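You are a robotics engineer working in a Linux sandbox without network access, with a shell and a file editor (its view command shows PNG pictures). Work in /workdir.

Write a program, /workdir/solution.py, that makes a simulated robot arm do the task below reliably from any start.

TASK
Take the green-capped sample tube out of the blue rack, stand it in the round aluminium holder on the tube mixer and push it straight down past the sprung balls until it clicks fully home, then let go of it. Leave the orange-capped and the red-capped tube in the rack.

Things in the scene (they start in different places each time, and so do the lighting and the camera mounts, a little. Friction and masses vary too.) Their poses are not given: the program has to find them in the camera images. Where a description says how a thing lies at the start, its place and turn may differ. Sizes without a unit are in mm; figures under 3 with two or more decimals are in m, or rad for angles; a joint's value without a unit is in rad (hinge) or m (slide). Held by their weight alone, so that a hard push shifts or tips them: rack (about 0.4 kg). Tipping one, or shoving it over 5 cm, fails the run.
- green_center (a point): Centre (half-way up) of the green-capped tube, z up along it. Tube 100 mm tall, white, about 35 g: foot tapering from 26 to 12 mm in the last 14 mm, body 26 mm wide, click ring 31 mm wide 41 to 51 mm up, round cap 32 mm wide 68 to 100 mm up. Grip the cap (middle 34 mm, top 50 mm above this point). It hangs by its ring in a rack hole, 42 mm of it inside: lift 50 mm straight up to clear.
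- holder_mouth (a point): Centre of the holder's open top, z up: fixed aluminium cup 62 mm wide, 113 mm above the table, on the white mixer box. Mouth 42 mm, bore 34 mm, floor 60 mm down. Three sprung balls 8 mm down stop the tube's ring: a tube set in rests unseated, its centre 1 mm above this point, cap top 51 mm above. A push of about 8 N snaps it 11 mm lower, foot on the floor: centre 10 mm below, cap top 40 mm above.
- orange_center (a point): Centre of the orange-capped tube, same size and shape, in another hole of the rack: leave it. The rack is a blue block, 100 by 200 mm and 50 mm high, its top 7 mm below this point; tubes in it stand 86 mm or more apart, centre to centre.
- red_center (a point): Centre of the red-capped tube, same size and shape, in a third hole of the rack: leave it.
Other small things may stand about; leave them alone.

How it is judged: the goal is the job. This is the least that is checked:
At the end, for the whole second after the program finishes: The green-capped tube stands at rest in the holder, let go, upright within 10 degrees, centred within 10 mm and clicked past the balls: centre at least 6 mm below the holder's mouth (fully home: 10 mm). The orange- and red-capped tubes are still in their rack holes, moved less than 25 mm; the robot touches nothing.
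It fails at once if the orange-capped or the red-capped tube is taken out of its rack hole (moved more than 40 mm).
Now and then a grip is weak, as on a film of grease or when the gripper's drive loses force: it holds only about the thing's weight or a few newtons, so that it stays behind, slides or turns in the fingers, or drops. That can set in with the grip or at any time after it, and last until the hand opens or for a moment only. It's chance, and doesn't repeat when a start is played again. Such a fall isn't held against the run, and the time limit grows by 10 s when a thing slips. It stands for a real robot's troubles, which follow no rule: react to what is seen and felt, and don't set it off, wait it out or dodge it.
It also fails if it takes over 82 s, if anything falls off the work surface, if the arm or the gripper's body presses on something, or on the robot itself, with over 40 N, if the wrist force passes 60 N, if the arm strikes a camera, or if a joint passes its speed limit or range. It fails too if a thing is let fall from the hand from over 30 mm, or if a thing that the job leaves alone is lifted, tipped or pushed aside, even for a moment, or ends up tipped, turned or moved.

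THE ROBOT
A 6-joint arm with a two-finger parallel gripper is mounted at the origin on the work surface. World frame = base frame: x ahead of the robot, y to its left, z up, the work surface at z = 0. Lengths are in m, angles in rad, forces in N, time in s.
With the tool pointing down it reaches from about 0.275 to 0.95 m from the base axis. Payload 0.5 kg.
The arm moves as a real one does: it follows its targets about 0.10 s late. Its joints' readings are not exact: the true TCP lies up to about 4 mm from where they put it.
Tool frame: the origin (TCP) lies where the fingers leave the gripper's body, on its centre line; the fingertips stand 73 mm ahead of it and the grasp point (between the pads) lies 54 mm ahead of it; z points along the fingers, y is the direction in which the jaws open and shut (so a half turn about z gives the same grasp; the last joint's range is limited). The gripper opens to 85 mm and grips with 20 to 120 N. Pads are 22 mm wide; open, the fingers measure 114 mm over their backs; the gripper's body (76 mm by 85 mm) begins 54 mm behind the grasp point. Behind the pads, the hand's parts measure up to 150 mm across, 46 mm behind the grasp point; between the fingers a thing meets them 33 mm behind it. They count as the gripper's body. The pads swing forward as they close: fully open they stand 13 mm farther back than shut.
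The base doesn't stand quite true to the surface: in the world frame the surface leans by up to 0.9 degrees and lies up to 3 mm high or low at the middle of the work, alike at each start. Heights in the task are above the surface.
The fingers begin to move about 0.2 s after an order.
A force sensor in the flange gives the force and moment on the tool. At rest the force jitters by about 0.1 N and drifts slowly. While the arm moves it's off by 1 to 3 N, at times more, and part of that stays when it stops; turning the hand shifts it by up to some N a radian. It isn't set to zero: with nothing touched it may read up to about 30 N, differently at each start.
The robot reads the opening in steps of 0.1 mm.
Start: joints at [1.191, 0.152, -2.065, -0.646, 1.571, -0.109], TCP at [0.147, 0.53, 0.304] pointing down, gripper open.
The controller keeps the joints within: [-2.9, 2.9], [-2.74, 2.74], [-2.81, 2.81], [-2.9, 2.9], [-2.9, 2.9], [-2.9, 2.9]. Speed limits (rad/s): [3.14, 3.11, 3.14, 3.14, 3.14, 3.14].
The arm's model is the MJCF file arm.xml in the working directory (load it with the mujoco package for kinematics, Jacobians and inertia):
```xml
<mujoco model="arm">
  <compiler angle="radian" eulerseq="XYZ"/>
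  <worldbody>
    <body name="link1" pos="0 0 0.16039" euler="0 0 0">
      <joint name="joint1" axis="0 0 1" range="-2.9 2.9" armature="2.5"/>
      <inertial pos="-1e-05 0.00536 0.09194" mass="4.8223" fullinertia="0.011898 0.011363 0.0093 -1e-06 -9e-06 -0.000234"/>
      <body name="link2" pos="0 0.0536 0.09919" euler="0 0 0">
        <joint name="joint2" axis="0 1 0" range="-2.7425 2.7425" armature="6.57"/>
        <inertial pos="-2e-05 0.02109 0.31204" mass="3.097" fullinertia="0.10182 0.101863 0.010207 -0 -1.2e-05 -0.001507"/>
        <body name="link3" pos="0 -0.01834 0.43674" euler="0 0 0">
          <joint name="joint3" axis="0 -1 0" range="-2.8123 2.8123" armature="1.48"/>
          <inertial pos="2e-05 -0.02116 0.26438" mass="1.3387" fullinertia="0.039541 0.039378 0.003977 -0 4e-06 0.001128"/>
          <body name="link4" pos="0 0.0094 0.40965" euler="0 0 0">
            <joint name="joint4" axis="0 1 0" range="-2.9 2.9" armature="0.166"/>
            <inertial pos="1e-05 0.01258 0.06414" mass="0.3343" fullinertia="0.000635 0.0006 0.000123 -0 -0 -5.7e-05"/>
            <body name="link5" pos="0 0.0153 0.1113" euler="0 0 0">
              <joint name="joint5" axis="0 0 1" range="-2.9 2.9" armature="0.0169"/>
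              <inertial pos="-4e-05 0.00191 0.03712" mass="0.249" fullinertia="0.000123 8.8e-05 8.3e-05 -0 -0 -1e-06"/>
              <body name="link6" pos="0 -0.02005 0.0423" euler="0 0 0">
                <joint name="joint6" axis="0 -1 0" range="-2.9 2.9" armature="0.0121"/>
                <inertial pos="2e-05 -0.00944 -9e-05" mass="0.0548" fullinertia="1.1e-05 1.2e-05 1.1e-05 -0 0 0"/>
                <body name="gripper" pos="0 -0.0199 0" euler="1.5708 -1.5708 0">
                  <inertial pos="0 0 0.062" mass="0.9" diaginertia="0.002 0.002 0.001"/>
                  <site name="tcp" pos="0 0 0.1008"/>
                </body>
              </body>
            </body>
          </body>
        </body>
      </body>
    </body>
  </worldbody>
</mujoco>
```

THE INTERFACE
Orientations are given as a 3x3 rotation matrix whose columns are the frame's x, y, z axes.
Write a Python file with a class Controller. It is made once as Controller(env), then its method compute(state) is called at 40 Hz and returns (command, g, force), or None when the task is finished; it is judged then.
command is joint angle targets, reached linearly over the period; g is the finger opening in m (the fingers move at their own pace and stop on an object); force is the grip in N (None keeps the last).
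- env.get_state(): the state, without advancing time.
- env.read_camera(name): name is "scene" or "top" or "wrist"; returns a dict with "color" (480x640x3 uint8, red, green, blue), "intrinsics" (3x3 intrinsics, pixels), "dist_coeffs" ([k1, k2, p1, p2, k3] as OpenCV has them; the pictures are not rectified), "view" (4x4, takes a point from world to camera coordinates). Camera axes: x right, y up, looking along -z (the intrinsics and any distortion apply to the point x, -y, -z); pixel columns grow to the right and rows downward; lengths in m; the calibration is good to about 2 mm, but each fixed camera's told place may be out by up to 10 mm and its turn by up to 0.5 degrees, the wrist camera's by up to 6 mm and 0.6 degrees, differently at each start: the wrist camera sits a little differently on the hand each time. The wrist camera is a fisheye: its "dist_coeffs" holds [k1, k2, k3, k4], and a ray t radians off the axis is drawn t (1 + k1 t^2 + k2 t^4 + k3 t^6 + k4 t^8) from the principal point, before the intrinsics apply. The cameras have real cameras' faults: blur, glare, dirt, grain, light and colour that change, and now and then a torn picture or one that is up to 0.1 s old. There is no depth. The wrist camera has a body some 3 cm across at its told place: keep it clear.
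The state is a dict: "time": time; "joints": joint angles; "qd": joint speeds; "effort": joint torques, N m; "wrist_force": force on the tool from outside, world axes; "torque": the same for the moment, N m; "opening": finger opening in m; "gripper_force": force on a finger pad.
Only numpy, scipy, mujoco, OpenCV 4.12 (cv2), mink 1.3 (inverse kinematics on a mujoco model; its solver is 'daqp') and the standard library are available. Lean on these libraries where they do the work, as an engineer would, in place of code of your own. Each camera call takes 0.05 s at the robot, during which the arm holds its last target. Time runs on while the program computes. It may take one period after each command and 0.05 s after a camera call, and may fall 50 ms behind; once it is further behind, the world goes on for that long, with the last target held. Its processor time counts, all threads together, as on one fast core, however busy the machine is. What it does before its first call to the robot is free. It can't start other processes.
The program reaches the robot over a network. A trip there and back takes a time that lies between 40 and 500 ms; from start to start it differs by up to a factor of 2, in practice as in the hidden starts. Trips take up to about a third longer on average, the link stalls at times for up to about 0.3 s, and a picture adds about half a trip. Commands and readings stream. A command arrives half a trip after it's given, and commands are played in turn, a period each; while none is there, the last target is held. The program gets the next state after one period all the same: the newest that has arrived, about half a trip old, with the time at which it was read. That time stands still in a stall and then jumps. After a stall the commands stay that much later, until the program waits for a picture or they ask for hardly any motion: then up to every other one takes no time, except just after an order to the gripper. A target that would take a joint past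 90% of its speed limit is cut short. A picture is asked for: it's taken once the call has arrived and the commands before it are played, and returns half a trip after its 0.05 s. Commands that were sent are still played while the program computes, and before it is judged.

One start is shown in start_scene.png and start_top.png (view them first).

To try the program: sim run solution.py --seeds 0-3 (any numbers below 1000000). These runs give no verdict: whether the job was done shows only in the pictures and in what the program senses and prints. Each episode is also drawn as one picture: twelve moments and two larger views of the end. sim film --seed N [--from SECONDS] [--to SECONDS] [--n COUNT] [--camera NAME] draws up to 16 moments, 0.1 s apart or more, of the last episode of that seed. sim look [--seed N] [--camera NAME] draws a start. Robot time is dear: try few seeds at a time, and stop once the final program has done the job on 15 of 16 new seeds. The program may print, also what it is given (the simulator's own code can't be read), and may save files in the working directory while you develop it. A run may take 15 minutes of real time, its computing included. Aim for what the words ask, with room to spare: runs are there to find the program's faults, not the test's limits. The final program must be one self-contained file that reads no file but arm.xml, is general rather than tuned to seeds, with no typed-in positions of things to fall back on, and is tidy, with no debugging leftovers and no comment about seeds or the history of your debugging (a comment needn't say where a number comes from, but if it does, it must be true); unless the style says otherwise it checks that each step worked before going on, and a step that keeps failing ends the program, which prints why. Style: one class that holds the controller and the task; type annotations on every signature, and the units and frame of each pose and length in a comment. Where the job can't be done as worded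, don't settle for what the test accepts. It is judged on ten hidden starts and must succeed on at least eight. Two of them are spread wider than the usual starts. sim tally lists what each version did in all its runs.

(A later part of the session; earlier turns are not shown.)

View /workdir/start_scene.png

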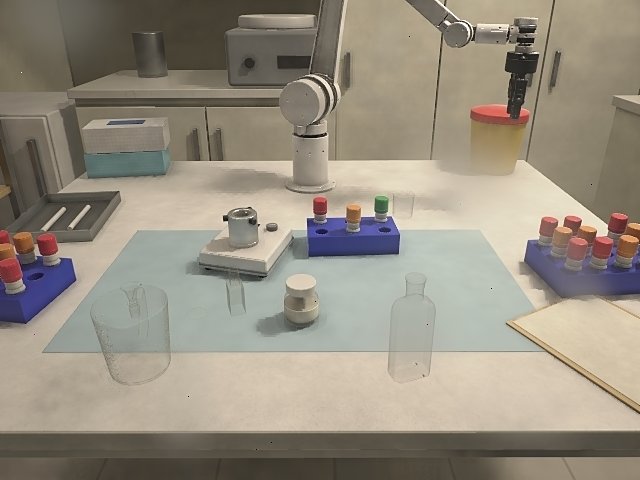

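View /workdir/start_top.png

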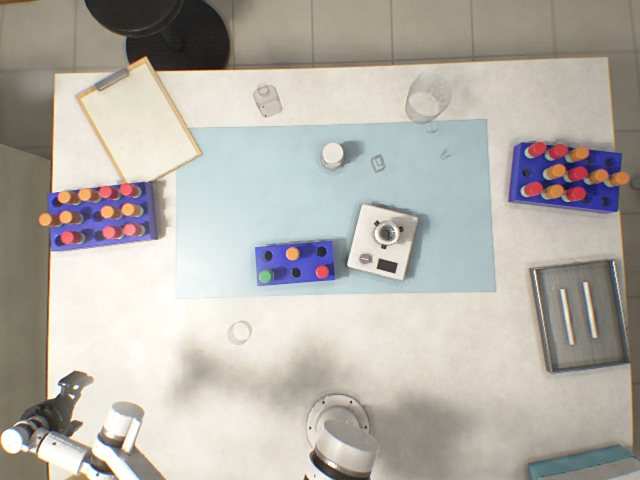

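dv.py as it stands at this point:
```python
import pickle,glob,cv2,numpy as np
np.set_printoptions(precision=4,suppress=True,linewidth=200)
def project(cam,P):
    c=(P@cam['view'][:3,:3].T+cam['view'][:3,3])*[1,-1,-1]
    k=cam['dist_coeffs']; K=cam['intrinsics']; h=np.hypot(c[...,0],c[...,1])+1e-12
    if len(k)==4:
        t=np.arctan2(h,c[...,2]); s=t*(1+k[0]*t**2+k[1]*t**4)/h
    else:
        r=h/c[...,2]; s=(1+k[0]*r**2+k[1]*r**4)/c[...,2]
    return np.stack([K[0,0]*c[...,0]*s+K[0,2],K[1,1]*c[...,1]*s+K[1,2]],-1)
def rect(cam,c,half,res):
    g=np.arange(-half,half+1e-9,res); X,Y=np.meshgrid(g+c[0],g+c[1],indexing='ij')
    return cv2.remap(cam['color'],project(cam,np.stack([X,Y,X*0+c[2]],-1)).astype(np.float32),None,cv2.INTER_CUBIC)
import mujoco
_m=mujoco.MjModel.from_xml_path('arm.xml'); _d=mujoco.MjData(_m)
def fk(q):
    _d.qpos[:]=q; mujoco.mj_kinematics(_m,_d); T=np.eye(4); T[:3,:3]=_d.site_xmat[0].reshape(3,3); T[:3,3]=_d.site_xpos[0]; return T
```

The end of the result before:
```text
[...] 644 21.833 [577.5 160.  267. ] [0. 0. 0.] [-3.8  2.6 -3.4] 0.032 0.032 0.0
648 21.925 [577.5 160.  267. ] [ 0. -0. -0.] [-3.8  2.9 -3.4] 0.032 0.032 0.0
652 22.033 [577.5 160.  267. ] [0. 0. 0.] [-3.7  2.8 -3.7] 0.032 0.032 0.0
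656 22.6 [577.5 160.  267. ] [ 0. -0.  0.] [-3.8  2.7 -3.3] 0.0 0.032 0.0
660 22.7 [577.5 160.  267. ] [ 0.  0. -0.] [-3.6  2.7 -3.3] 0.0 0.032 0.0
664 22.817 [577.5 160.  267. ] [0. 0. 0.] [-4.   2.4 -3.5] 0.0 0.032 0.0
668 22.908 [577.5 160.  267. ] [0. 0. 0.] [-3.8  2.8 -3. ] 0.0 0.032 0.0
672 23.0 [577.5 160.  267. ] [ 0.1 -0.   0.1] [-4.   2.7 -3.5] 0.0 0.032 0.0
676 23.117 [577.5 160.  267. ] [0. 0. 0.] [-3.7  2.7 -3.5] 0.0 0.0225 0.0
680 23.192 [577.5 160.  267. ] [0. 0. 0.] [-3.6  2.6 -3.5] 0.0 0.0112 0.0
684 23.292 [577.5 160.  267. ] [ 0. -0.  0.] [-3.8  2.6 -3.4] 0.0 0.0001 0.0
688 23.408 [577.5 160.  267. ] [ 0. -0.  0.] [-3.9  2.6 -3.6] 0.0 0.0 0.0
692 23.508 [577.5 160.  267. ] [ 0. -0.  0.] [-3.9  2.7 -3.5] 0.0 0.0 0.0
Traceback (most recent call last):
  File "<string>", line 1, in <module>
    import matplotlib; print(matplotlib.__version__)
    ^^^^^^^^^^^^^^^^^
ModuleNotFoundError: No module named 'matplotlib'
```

```bash
cd /workdir; cat > dev_fit.py <<'E'
from dv import *
from scipy.optimize import least_squares
from scipy.spatial.transform import Rotation as Rot
import time
def eye(cam): return np.linalg.inv(cam['view'])[:3,3]
def rays(cam,px):
    n=cv2.fisheye.undistortPoints(px.reshape(-1,1,2).astype(np.float64),cam['intrinsics'],np.array(cam['dist_coeffs'],float)).reshape(-1,2)
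    d=np.c_[n[:,0],-n[:,1],-np.ones(len(n))]@cam['view'][:3,:3]
    return d/np.linalg.norm(d,axis=1,keepdims=True)
def rim(cam,guess,half=0.08):
    res=0.0008
    im=rect(cam,guess,half,res); g=cv2.GaussianBlur(cv2.cvtColor(im,cv2.COLOR_RGB2GRAY).astype(np.float32),None,0.8)
    gi=cv2.Sobel(g,-1,0,1)/8; gj=cv2.Sobel(g,-1,1,0)/8
    m=gi**2+gj**2+6**2
    F=np.dstack([(gi**2-gj**2)/m,2*gi*gj/m])
    k=np.arange(-46,47)*res; I,J=np.meshgrid(k,k,indexing='ij'); r=np.hypot(I,J); a=np.arctan2(J,I)
    best=(-1,)
    for s in np.arange(0.9,1.11,0.025):
        w=np.exp(-0.5*((r-0.031*s)/0.001)**2)+0.5*np.exp(-0.5*((r-0.021*s)/0.001)**2); w/=w.sum()
        S=cv2.matchTemplate(F,np.dstack([w*np.cos(2*a),w*np.sin(2*a)]).astype(np.float32),cv2.TM_CCORR)
        _,v,_,(j,i)=cv2.minMaxLoc(S)
        if v>best[0]: best=(v,i+46,j+46,0.031*s/res)
    c=np.array(best[1:],float)
    a=np.linspace(0,2*np.pi,90,endpoint=False)
    for span in (3.5,2):
        rr=c[2]+np.arange(-span,span+.01,0.25)
        mi=(c[0]+np.outer(np.cos(a),rr)).astype(np.float32); mj=(c[1]+np.outer(np.sin(a),rr)).astype(np.float32)
        d=cv2.remap(gi,mj,mi,2)*np.cos(a)[:,None]+cv2.remap(gj,mj,mi,2)*np.sin(a)[:,None]
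        k=d.argmax(1); ok=(d.max(1)>3)&(k>0)&(k<len(rr)-1)
        P=np.c_[mi[np.arange(90),k],mj[np.arange(90),k]][ok]
        f=least_squares(lambda c:np.hypot(*(P-c[:2]).T)-c[2],c,loss='cauchy',f_scale=0.4); c=f.x
    inl=(abs(f.fun)<0.7).sum()/90
    p=np.r_[np.array(guess[:2])-half+c[:2]*res,guess[2]]; e=eye(cam)
    v=cv2.resize(im,None,fx=2,fy=2,interpolation=2)
    for q in P: cv2.circle(v,(int(q[1]*2+1),int(q[0]*2+1)),1,(255,0,0),-1)
    return e+(p-e)*0.031/(c[2]*res),(round(best[0],2),round(inl,2),p),v[40:-40,40:-40]
def green(im):
    im=im.astype(np.float32); return (im[...,1]-np.maximum(im[...,0],im[...,2]))/(im[...,1]+25)
def cap(cam,guess):
    u=project(cam,np.array(guess)); x0,y0=(u-60).astype(int); up=3
    im=cv2.resize(cam['color'][y0:y0+120,x0:x0+120],None,fx=up,fy=up,interpolation=2)
    G=cv2.GaussianBlur(green(im),None,1.5)
    n,lab,st,_=cv2.connectedComponentsWithStats((G>0.10).astype(np.uint8)); k=1+st[1:,4].argmax()
    C=max(cv2.findContours((lab==k).astype(np.uint8),0,1)[0],key=len)[:,0]
    px=(C+0.5)/up-0.5+[x0,y0]; d=rays(cam,px); w=d.mean(0); w/=np.linalg.norm(w)
    e1=np.cross(w,[1,0,0]); e1/=np.linalg.norm(e1); e2=np.cross(w,e1)
    a=np.linspace(0,2*np.pi,36,endpoint=False); U=np.outer(np.cos(a),e1)+np.outer(np.sin(a),e2)
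    h=((d/(d@w)[:,None])@U.T).max(0); N=U-h[:,None]*w; N/=np.linalg.norm(N,axis=1,keepdims=True)
    e=eye(cam); sup=0.015*abs(N[:,2])+0.015*np.sqrt(1-N[:,2]**2)+0.001
    f=least_squares(lambda c:(N@(c-e)+sup)*1000,np.array(guess),loss='cauchy',f_scale=0.5)
    v=im.copy(); cv2.drawContours(v,[C],-1,(255,0,0),1)
    return f.x+[0,0,0.016],np.sqrt(np.mean(f.fun**2)).round(2),cv2.resize(v,(322,322))
def bundle(obs):
    def res(x):
        R=Rot.from_rotvec(x[3:6]).as_matrix(); out=[x[:3]/0.003,x[3:6]/0.005,[(x[8]-0.113)/0.004,(x[11]-0.107)/0.004]]
        for k,cam,p in obs:
            V=cam['view']; X=x[6+3*k:9+3*k]
            c=R.T@(V[:3,:3]@X+V[:3,3]-x[:3]); m=V[:3,:3]@p+V[:3,3]; u=m/np.linalg.norm(m); d=c-m; al=d@u
            out+=[(d-al*u)/0.0005,[al/0.005]]
        return np.concatenate(out)
    x0=np.r_[np.zeros(6),obs[0][2],obs[-1][2]]
    f=least_squares(res,x0); return f
if __name__=='__main__':
  rows=[]
  H=[[0.485,-0.1375,0.113],[0.55,-0.155,0.113],[0.4825,0.2025,0.113]];C=[[0.5775,0.16,0.107],[0.4275,0.05,0.107],[0.415,-0.215,0.107]]
  for f,h,cc in zip(sorted(glob.glob('d/p1*')),H,C):
    p,l=pickle.load(open(f,'rb')); obs=[]; ims=[]
    for c in p[2:8]:
        t=time.time(); x,i,v=rim(c,h); print(x,i,time.time()-t); obs.append((0,c,x)); ims.append(v)
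    for c in p[8:14]:
        t=time.time(); x,i,v=cap(c,cc); print(x,i,time.time()-t); obs.append((1,c,x)); ims.append(v)
    rows+= [np.hstack(ims[:6]),np.hstack(ims[6:12])]
    b=bundle(obs); print(b.x*1000); print((b.fun[8:].reshape(-1,4)*[.5,.5,.5,5]).round(1))
    for sub in ([1,5,2,7,9],[1,5,7],[1,5,6,8],[0,4,6,8]): print(bundle([obs[i] for i in sub]).x*1000)
  cv2.imwrite('m.png',np.vstack(rows)[...,::-1])
E
python dev_fit.py
```

View /workdir/m.png

```text
[ 0.4992 -0.1457  0.1041] (0.59, np.float64(0.44), array([ 0.4992, -0.1419,  0.113 ])) 0.04633951187133789
[ 0.4995 -0.1436  0.1075] (0.53, np.float64(0.71), array([ 0.4993, -0.143 ,  0.113 ])) 0.030674219131469727
[ 0.4828 -0.1352  0.082 ] (0.49, np.float64(0.23), array([ 0.494 , -0.1368,  0.113 ])) 0.032456398010253906
[ 0.493  -0.1411  0.1085] (0.55, np.float64(0.68), array([ 0.4931, -0.1412,  0.113 ])) 0.03197455406188965
[ 0.4957 -0.1356  0.11  ] (0.58, np.float64(0.59), array([ 0.4955, -0.1369,  0.113 ])) 0.03321051597595215
[ 0.4949 -0.1344  0.1092] (0.62, np.float64(0.68), array([ 0.4945, -0.1347,  0.113 ])) 0.03645133972167969
[0.5913 0.1737 0.094 ] 1.26 0.006321907043457031
[0.5687 0.1644 0.064 ] 0.86 0.005565166473388672
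[0.5929 0.1383 0.0589] 0.82 0.006468534469604492
[0.5937 0.1326 0.0286] 0.42 0.005152463912963867
[0.5938 0.1334 0.0304] 0.28 0.0070574283599853516
[0.5939 0.1333 0.0302] 0.26 0.005229949951171875
[  -0.6894    3.5648    8.5122   12.6011    2.8914   10.9453  498.7021 -138.2609  106.4     591.7706  163.3106  100.9365]
[[ -0.1   0.6  -0.1   3.9]
 [  0.   -2.1  -0.4   8.2]
 [  3.3   1.1  -0.2 -19.8]
 [ -0.9  -2.1  -0.5   9.2]
 [ -0.6  -1.1   0.2  11.2]
 [ -0.9  -2.9  -0.5  10.3]
 [  1.1   1.8  -0.4  -1.7]
 [  0.5   3.3  -0.2 -34. ]
 [ -0.4   1.5  -0.2 -39.6]
 [ -0.6   0.1  -0.  -69.7]
 [ -0.7  -0.1  -0.  -67.7]
 [ -0.7  -0.1  -0.  -68. ]]
[  -0.0513    3.3909    6.7802    8.8697    6.7296    9.2727  497.8265 -137.4296  108.1896  589.8689  163.0111  101.8402]
[  -1.9975    2.2185    8.3913    0.5075    1.2154    0.1895  497.627  -138.7254  114.8718  580.8637  165.4978   91.974 ]
[  -1.8547    3.8952    4.4784    3.3695   -1.4851    4.2648  497.8649 -138.7099  107.9909  591.838   163.1532  106.3665]
[  -0.9902    6.012     8.6141    2.7808    0.2238   -0.2941  498.5104 -139.3961  105.3526  592.4028  163.209   103.0835]
[ 0.5433 -0.1614  0.1099] (0.55, np.float64(0.56), array([ 0.5436, -0.1601,  0.113 ])) 0.037357330322265625
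[ 0.5441 -0.1624  0.1095] (0.57, np.float64(0.76), array([ 0.5444, -0.1619,  0.113 ])) 0.03494858741760254
[ 0.5407 -0.1586  0.1114] (0.56, np.float64(0.51), array([ 0.5415, -0.1587,  0.113 ])) 0.03614211082458496
[ 0.5391 -0.1597  0.1102] (0.58, np.float64(0.73), array([ 0.5395, -0.1598,  0.113 ])) 0.031777143478393555
[ 0.5423 -0.1543  0.1098] (0.56, np.float64(0.44), array([ 0.5423, -0.1556,  0.113 ])) 0.031177043914794922
[ 0.5409 -0.1541  0.1101] (0.57, np.float64(0.62), array([ 0.541 , -0.1543,  0.113 ])) 0.030057907104492188
[0.4189 0.0716 0.0655] 0.72 0.004019498825073242
[0.3931 0.0501 0.0541] 0.97 0.004484415054321289
[0.4213 0.0381 0.0934] 0.94 0.003269195556640625
[0.4213 0.0336 0.0792] 1.12 0.0034317970275878906
[0.4214 0.0338 0.0798] 1.12 0.0038917064666748047
[0.4213 0.0336 0.0794] 1.11 0.003612041473388672
[  -0.0696    2.5833    5.5515   11.7678    4.823     6.5909  543.1332 -158.0534  107.3563  421.7019   48.4492  104.5015]
[[  1.   -0.2  -0.1   6.9]
 [  0.3  -1.1  -0.2   6.7]
 [  0.5  -0.4   0.    8.6]
 [ -0.4  -1.2  -0.2   7.4]
 [  0.3  -0.   -0.    6.6]
 [ -0.8  -1.5  -0.3   7.3]
 [ -0.4   1.4  -0.2 -39.2]
 [  0.9   0.6  -0.1 -51.9]
 [  0.    0.8  -0.1  -8.5]
 [ -0.5   0.4   0.  -23.1]
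 [ -0.5   0.5   0.  -22.4]
 [ -0.5   0.5   0.  -22.9]]
[  -0.3432    2.7499    5.2157    7.7762    3.4966    4.6788  542.844  -157.9916  108.095   421.2292   48.2782  104.4732]
[  -1.3666    1.6687    9.7431   -0.6739    0.874     0.1163  542.7602 -158.1235  116.5029  408.6602   50.8353   87.7614]
[  -1.3385    3.6642    3.615     3.0451    0.1571    0.8868  542.7592 -158.155   108.9588  421.5338   48.9376  106.7985]
[  -0.6107    5.4439    7.2549    2.2291   -0.1354   -0.3174  542.7129 -157.8927  106.1683  421.3582   48.8728  104.2083]
[0.4851 0.1893 0.1161] (0.58, np.float64(0.54), array([0.4849, 0.1878, 0.113 ])) 0.030451059341430664
[0.4867 0.1886 0.1167] (0.63, np.float64(0.63), array([0.4866, 0.188 , 0.113 ])) 0.02912592887878418
[0.4881 0.1893 0.1153] (0.59, np.float64(0.43), array([0.4872, 0.1892, 0.113 ])) 0.029260635375976562
[0.4876 0.1879 0.1172] (0.64, np.float64(0.63), array([0.4874, 0.1877, 0.113 ])) 0.038967132568359375
[0.4881 0.1808 0.1254] (0.59, np.float64(0.2), array([0.4888, 0.1846, 0.113 ])) 0.036371707916259766
[0.4867 0.1928 0.0828] (0.45, np.float64(0.37), array([0.485, 0.192, 0.113])) 0.03692436218261719
[ 0.4219 -0.2196  0.0663] 1.36 0.006014823913574219
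[ 0.4105 -0.2318  0.0899] 1.1 0.006174325942993164
[ 0.4165 -0.2325  0.108 ] 1.23 0.005613565444946289
[ 0.4158 -0.2346  0.1045] 1.35 0.0054166316986083984
[ 0.4157 -0.2351  0.1031] 1.31 0.005723476409912109
[ 0.4141 -0.2333  0.1086] 1.72 0.004230976104736328
[  -0.7592   -0.2056    2.8195    6.1403  -11.1149   13.2918  487.1022  187.5034  109.0981  417.9395 -233.0319  105.8449]
[[  0.4   1.   -0.2   9.7]
 [ -0.2  -1.   -0.1  10.5]
 [ -0.1   0.3  -0.    9.1]
 [ -0.7  -1.6  -0.4  11. ]
 [  0.6  -2.6  -0.   20.2]
 [ -1.8   3.1   1.  -23.7]
 [  1.    0.1  -0.1 -39. ]
 [  0.2   0.2  -0.  -14.7]
 [ -0.4   0.    0.    4.8]
 [ -0.2   0.1  -0.    0.8]
 [ -0.3   0.    0.   -0.7]
 [  1.7   0.5  -0.1   5.1]]
[  -0.5789    0.5525    4.7356    5.1147   -4.014     3.057   486.3423  189.1359  107.7574  416.8421 -232.3056  104.4997]
[  -0.3074    1.0179    5.7874    1.0419    0.2768    0.009   486.1475  189.3814  108.7563  415.9825 -231.145   101.913 ]
[   0.3144    1.2107    5.8968    2.6091   -3.9055    9.9343  486.3484  189.1668  105.9929  418.6334 -233.2571  104.6019]
[   1.8716    0.2184    2.208     0.386    -1.0037    0.1589  486.9261  185.5713  109.8693  418.3259 -232.882   106.473 ]
```

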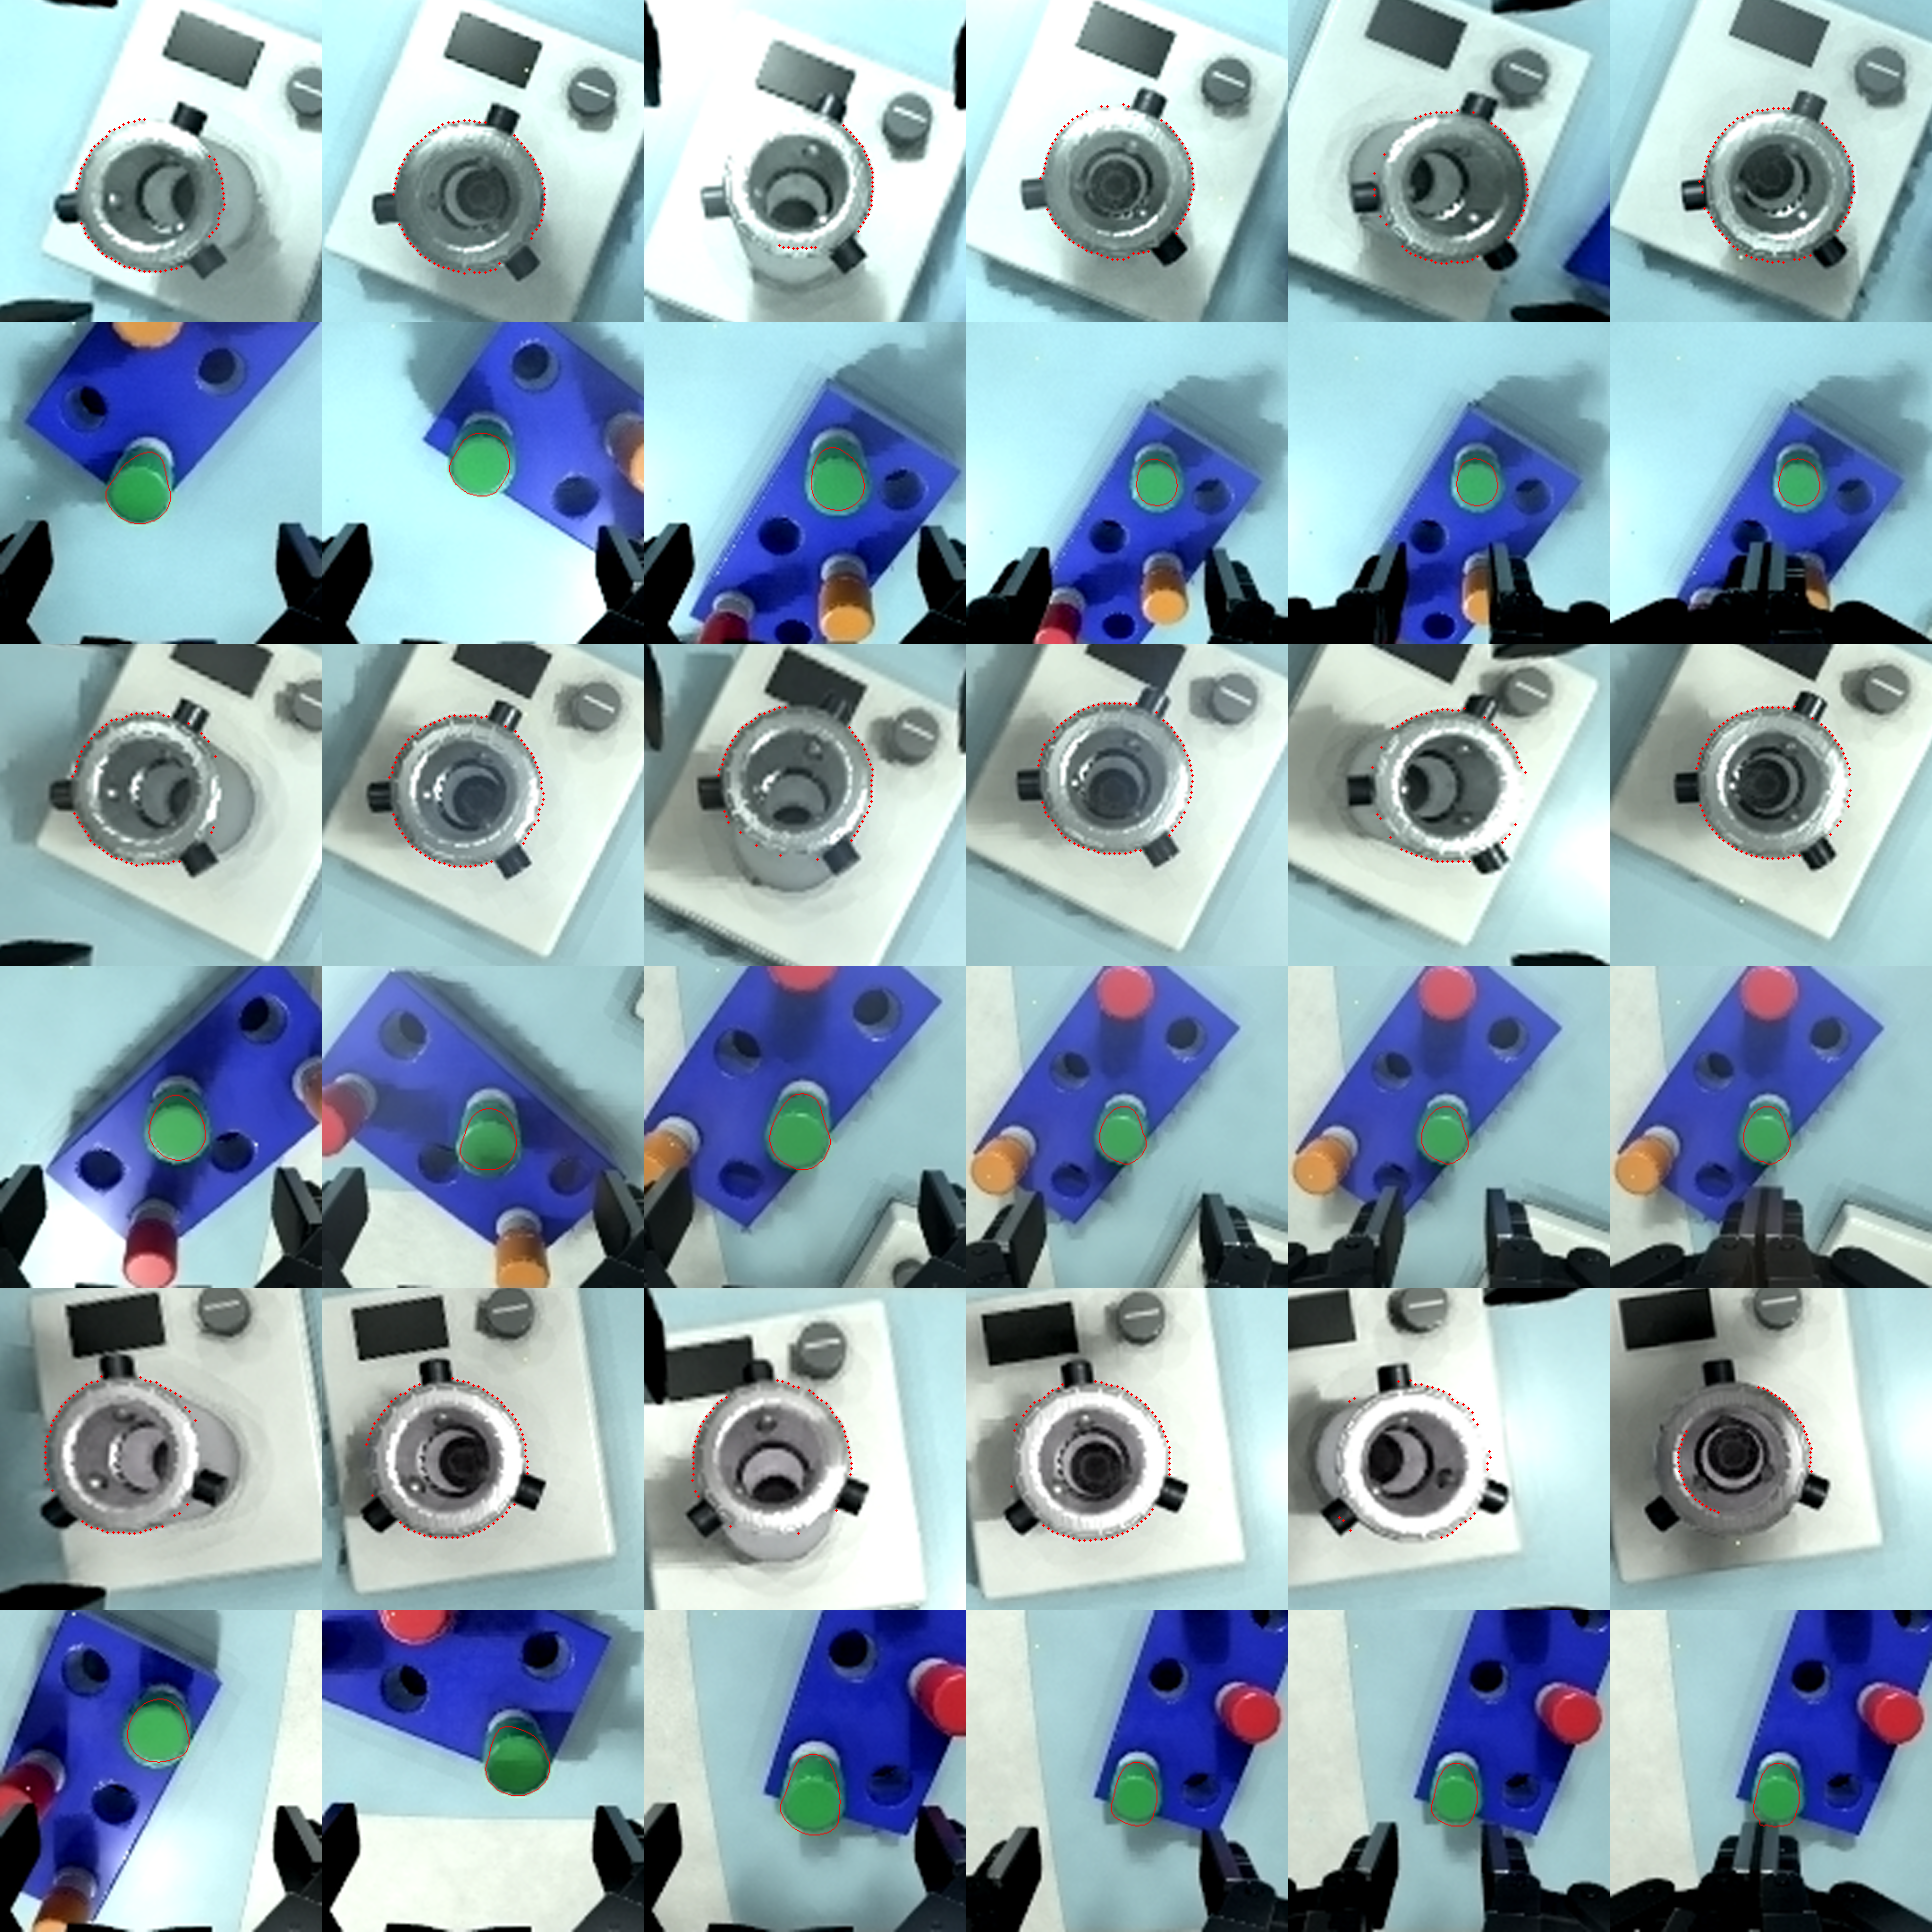

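```bash
cd /workdir; cat > dev_fit2.py <<'E'
from dev_fit import *
def outline(cam,F,c,axis,r,h,spans):
    c=np.array(c,float); e=eye(cam); axis=np.array(axis,float)
    for span in spans:
        w=c-e; D=np.linalg.norm(w); w/=D
        e1=np.cross(w,[1,0,0]); e1/=np.linalg.norm(e1); e2=np.cross(w,e1)
        a=np.linspace(0,2*np.pi,72,endpoint=False); U=np.outer(np.cos(a),e1)+np.outer(np.sin(a),e2); N=U
        for _ in range(3):
            al=N@axis; rad=N-np.outer(al,axis); S=np.outer(np.sign(al)*h,axis)+r*rad/np.linalg.norm(rad,axis=1,keepdims=True)
            N=U-np.outer((S*U).sum(1)/(D+S@w),w); N/=np.linalg.norm(N,axis=1,keepdims=True)
        t=np.arange(-span,span+1e-9,0.0002)
        uv=project(cam,(c+S)[:,None]+t[:,None]*N[:,None]).astype(np.float32)
        d=-np.gradient(cv2.GaussianBlur(cv2.remap(F,uv,None,2),(0,1),2.0),axis=1)
        k=d.argmax(1); ok=(d.max(1)>0.6)&(k>1)&(k<len(t)-2)
        f=least_squares(lambda x:np.r_[(N[ok]@x-t[k[ok]]*1000),x@w/30],np.zeros(3),loss='cauchy',f_scale=0.5); c+=f.x/1000
    P=uv[np.arange(72),k][ok]; u=project(cam,c); x0,y0=(u-40).astype(int)
    v=cv2.resize(cam['color'][y0:y0+80,x0:x0+80],None,fx=4,fy=4,interpolation=2)
    for q in P: cv2.circle(v,tuple(((q-[x0,y0]+0.5)*4).astype(int).tolist()),1,(255,0,0),-1)
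    return c,round((abs(f.fun)<0.7).sum()/72,2),v
def rim0(cam,guess,half=0.08):
    res=0.001
    im=rect(cam,guess,half,res); g=cv2.GaussianBlur(cv2.cvtColor(im,cv2.COLOR_RGB2GRAY).astype(np.float32),None,0.8)
    F=np.dstack([cv2.Sobel(g,-1,0,1),cv2.Sobel(g,-1,1,0)])/8; F/=np.sqrt((F**2).sum(2,keepdims=True)+10**2)
    k=np.arange(-38,39)*res; I,J=np.meshgrid(k,k,indexing='ij'); r=np.hypot(I,J); a=np.arctan2(J,I)
    best=(-1,)
    for s in np.arange(0.9,1.11,0.025):
        w=np.exp(-0.5*((r-0.031*s)/0.0008)**2)+0.7*np.exp(-0.5*((r-0.021*s)/0.0012)**2); w/=w.sum()
        S=cv2.matchTemplate(F,np.dstack([w*np.cos(a),w*np.sin(a)]).astype(np.float32),cv2.TM_CCORR)
        _,v,_,(j,i)=cv2.minMaxLoc(S)
        if v>best[0]: best=(v,i+38,j+38,s)
    p=np.r_[np.array(guess[:2])-half+np.array(best[1:3])*res,guess[2]]; e=eye(cam)
    return e+(p-e)/best[3],round(best[0],2)
if __name__=='__main__':
  rows=[]
  H=[[0.485,-0.1375,0.113],[0.55,-0.155,0.113],[0.4825,0.2025,0.113]];C=[[0.5775,0.16,0.091],[0.4275,0.05,0.091],[0.415,-0.215,0.091]]
  for f,h,cc in zip(sorted(glob.glob('d/p1*')),H,C):
    p,l=pickle.load(open(f,'rb')); obs=[]; ims=[]
    for c in p[2:8]:
        x0,s=rim0(c,h); x,i,v=outline(c,-cv2.cvtColor(c['color'],cv2.COLOR_RGB2GRAY).astype(np.float32),x0,[0,0,1],0.031,0,(0.003,0.002)); print(x0,s,x,i); obs.append((0,c,x)); ims.append(v)
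    for c in p[8:14]:
        G=cv2.GaussianBlur(green(rect(c,cc,0.08,0.001)),None,8); i,j=np.unravel_index(G.argmax(),G.shape); x0=np.array(cc)+[i*.001-.08,j*.001-.08,0]
        im=c['color'].astype(np.float32)
        x,i,v=outline(c,im[...,1]-im[...,0],x0,[0,0,1],0.016,0.016,(0.008,0.004,0.003)); x=x+[0,0,0.016]; print(x,i); obs.append((1,c,x)); ims.append(v)
    rows+= [np.hstack(ims[:6]),np.hstack(ims[6:12])]
    b=bundle(obs); print(b.x*1000); print((b.fun[8:].reshape(-1,4)*[.5,.5,.5,5]).round(1))
    for sub in ([1,5,2,7,9],[1,5,7],[1,5,6,8],[0,4,6,8]): print(bundle([obs[i] for i in sub]).x*1000)
  cv2.imwrite('m.png',np.vstack(rows)[...,::-1])
  p,l=pickle.load(open(sorted(glob.glob('d/p1*'))[1],'rb'))
  cv2.imwrite('m2.png',np.hstack([rect(p[k],[0.5427,-0.158,0.05],0.15,0.0005) for k in (3,7,4)])[...,::-1])
E
python dev_fit2.py
```

View /workdir/m.png

View /workdir/m2.png

```text
[ 0.498  -0.1405  0.113 ] 0.48 [ 0.4987 -0.1417  0.1104] 0.61
[ 0.4991 -0.143   0.1086] 0.48 [ 0.4995 -0.1436  0.1073] 0.81
[ 0.494  -0.1405  0.113 ] 0.41 [ 0.4928 -0.1403  0.1076] 0.58
[ 0.4929 -0.1414  0.1086] 0.52 [ 0.493  -0.1411  0.1081] 0.78
[ 0.495  -0.1375  0.113 ] 0.43 [ 0.4958 -0.1348  0.1087] 0.67
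[ 0.494  -0.1345  0.113 ] 0.51 [ 0.495  -0.1341  0.1081] 0.81
[0.5916 0.1756 0.0851] 0.51
[0.5713 0.1634 0.0688] 0.58
[0.5926 0.1515 0.0902] 0.67
[0.5931 0.1428 0.0645] 0.49
[0.5934 0.1383 0.0534] 0.4
[0.5928 0.1365 0.049 ] 0.39
[  -1.1065    2.4737    6.9293   14.7892    1.9474    7.1278  498.3796 -138.6632  106.6384  591.4342  162.0127  102.797 ]
[[  0.6  -0.7   0.1   9.5]
 [ -0.1  -1.5  -0.3   6.5]
 [ -0.    0.5  -0.    6.1]
 [ -0.5  -1.4  -0.4   7.3]
 [ -0.2  -0.2   0.    7.6]
 [ -0.6  -1.5  -0.2   7.5]
 [  0.9   0.8  -0.2 -14.6]
 [  1.3   2.2  -0.2 -31.9]
 [ -0.3  -0.1  -0.   -8.4]
 [ -0.5   0.   -0.  -35.3]
 [ -0.6   0.7  -0.  -47.3]
 [ -0.1   1.   -0.  -52. ]]
[  -1.0477    3.1639    5.1994    8.5391    4.7781    2.9751  497.94   -138.5382  108.3452  590.1472  162.6616  104.5126]
[  -2.0071    2.4691    7.8338    0.774     1.1928    0.1804  497.6466 -138.6802  114.1751  582.6638  164.7518   93.7482]
[  -1.8338    3.7118    4.1854    2.6879   -0.8585    4.1623  497.7398 -138.6537  109.3765  591.6754  162.3954  105.3619]
[  -1.0268    4.2642    5.5344    1.8957    0.8337   -0.0782  497.8682 -138.5019  107.9834  591.8306  162.3446  104.7781]
[ 0.543 -0.159  0.113] 0.48 [ 0.5432 -0.1612  0.11  ] 0.67
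[ 0.544 -0.161  0.113] 0.5 [ 0.544  -0.1625  0.1091] 0.83
[ 0.542 -0.159  0.113] 0.39 [ 0.5399 -0.1586  0.1102] 0.6
[ 0.54  -0.159  0.113] 0.48 [ 0.5389 -0.1598  0.1095] 0.81
[ 0.543 -0.155  0.113] 0.43 [ 0.5423 -0.1544  0.1106] 0.61
[ 0.541 -0.154  0.113] 0.47 [ 0.541  -0.1539  0.1099] 0.81
[0.4194 0.0727 0.0673] 0.43
[0.408  0.0498 0.0863] 0.47
[0.4197 0.0376 0.0894] 0.64
[0.4199 0.0377 0.0856] 0.47
[0.419  0.0363 0.0807] 0.5
[0.419  0.0351 0.0773] 0.46
[  -1.2118    3.188     5.1153    7.613    -2.5231    7.006   543.0559 -158.1297  107.9043  420.9689   49.7338  104.9847]
[[  0.6  -0.4   0.    6.1]
 [  0.1  -0.9  -0.2   5.1]
 [  0.2  -0.2   0.    6.3]
 [ -0.6  -0.9  -0.1   5.6]
 [  0.1   0.2  -0.    6.4]
 [ -0.8  -1.   -0.2   6. ]
 [  0.4   1.7  -0.2 -38.3]
 [ -0.   -0.    0.  -16.9]
 [  0.    1.   -0.1 -13.8]
 [ -0.2   0.3   0.  -17.1]
 [  0.3   0.1  -0.  -22.2]
 [ -0.    0.1  -0.  -25.8]]
[  -0.9118    2.9587    4.2587    5.0288    0.0253    4.4169  542.8712 -158.0203  109.2173  420.5568   49.266   105.0425]
[  -1.3962    2.7757    4.8845    0.9493    0.7725    0.0906  542.8444 -158.0608  113.4769  416.5896   50.98     99.6258]
[  -1.1276    3.8387    3.8746    3.044    -1.0213    3.6135  542.7441 -158.1823  108.3779  421.1953   50.2275  106.9844]
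[  -0.1519    5.6306    7.4749    2.2214   -0.039    -0.1822  542.6846 -157.7771  105.7918  421.0126   50.2291  104.3371]
[0.4851 0.1927 0.1217] 0.49 [0.4852 0.1889 0.1157] 0.67
[0.4866 0.1892 0.1172] 0.48 [0.4867 0.1883 0.1161] 0.76
[0.4892 0.1896 0.1174] 0.41 [0.488  0.1892 0.1153] 0.6
[0.488  0.1879 0.1211] 0.44 [0.4876 0.1876 0.1169] 0.75
[0.4883 0.1861 0.1174] 0.47 [0.4883 0.1866 0.1162] 0.62
[0.4862 0.1875 0.1172] 0.36 [0.4869 0.1872 0.1125] 0.62
[ 0.4226 -0.2202  0.072 ] 0.49
[ 0.4122 -0.2312  0.0895] 0.53
[ 0.4154 -0.2396  0.0896] 0.68
[ 0.416  -0.2395  0.0854] 0.5
[ 0.4153 -0.2409  0.0819] 0.51
[ 0.4153 -0.2417  0.0817] 0.58
[   0.1849   -0.6963    2.1007    6.0565   -6.6148   10.5522  487.2956  187.2177  112.5461  418.6626 -232.079   103.5323]
[[  0.5  -0.2   0.    5.4]
 [ -0.3  -1.   -0.1   5.9]
 [  0.2  -0.1   0.    5. ]
 [ -0.8  -1.   -0.3   6.6]
 [ -0.1   0.2   0.    5.7]
 [ -1.   -0.8  -0.2   2.2]
 [  1.2   1.3  -0.1 -31.7]
 [ -0.3   0.5  -0.  -13.4]
 [  0.4   0.6  -0.1 -14. ]
 [ -0.3  -0.1   0.  -17.6]
 [  0.2  -0.   -0.  -21.4]
 [  0.1   0.5  -0.  -21.9]]
[   0.5454   -0.8779    1.6437    3.5393   -1.4744    4.9928  486.9098  187.6473  113.3812  417.586  -232.2025  103.4817]
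[   0.1232   -0.8363    2.2588   -0.707    -0.1384   -0.0326  486.7488  187.4583  115.1173  415.2622 -231.0078  100.6087]
[   0.6573   -0.1942    2.0043    1.5363   -4.1036    7.9159  487.0093  187.11    110.7143  418.9183 -231.4348  105.7978]
[   2.1903    1.6317    5.0022    1.0868   -1.0885    0.0864  486.9414  186.91    110.1634  418.9173 -232.0611  102.2154]
```

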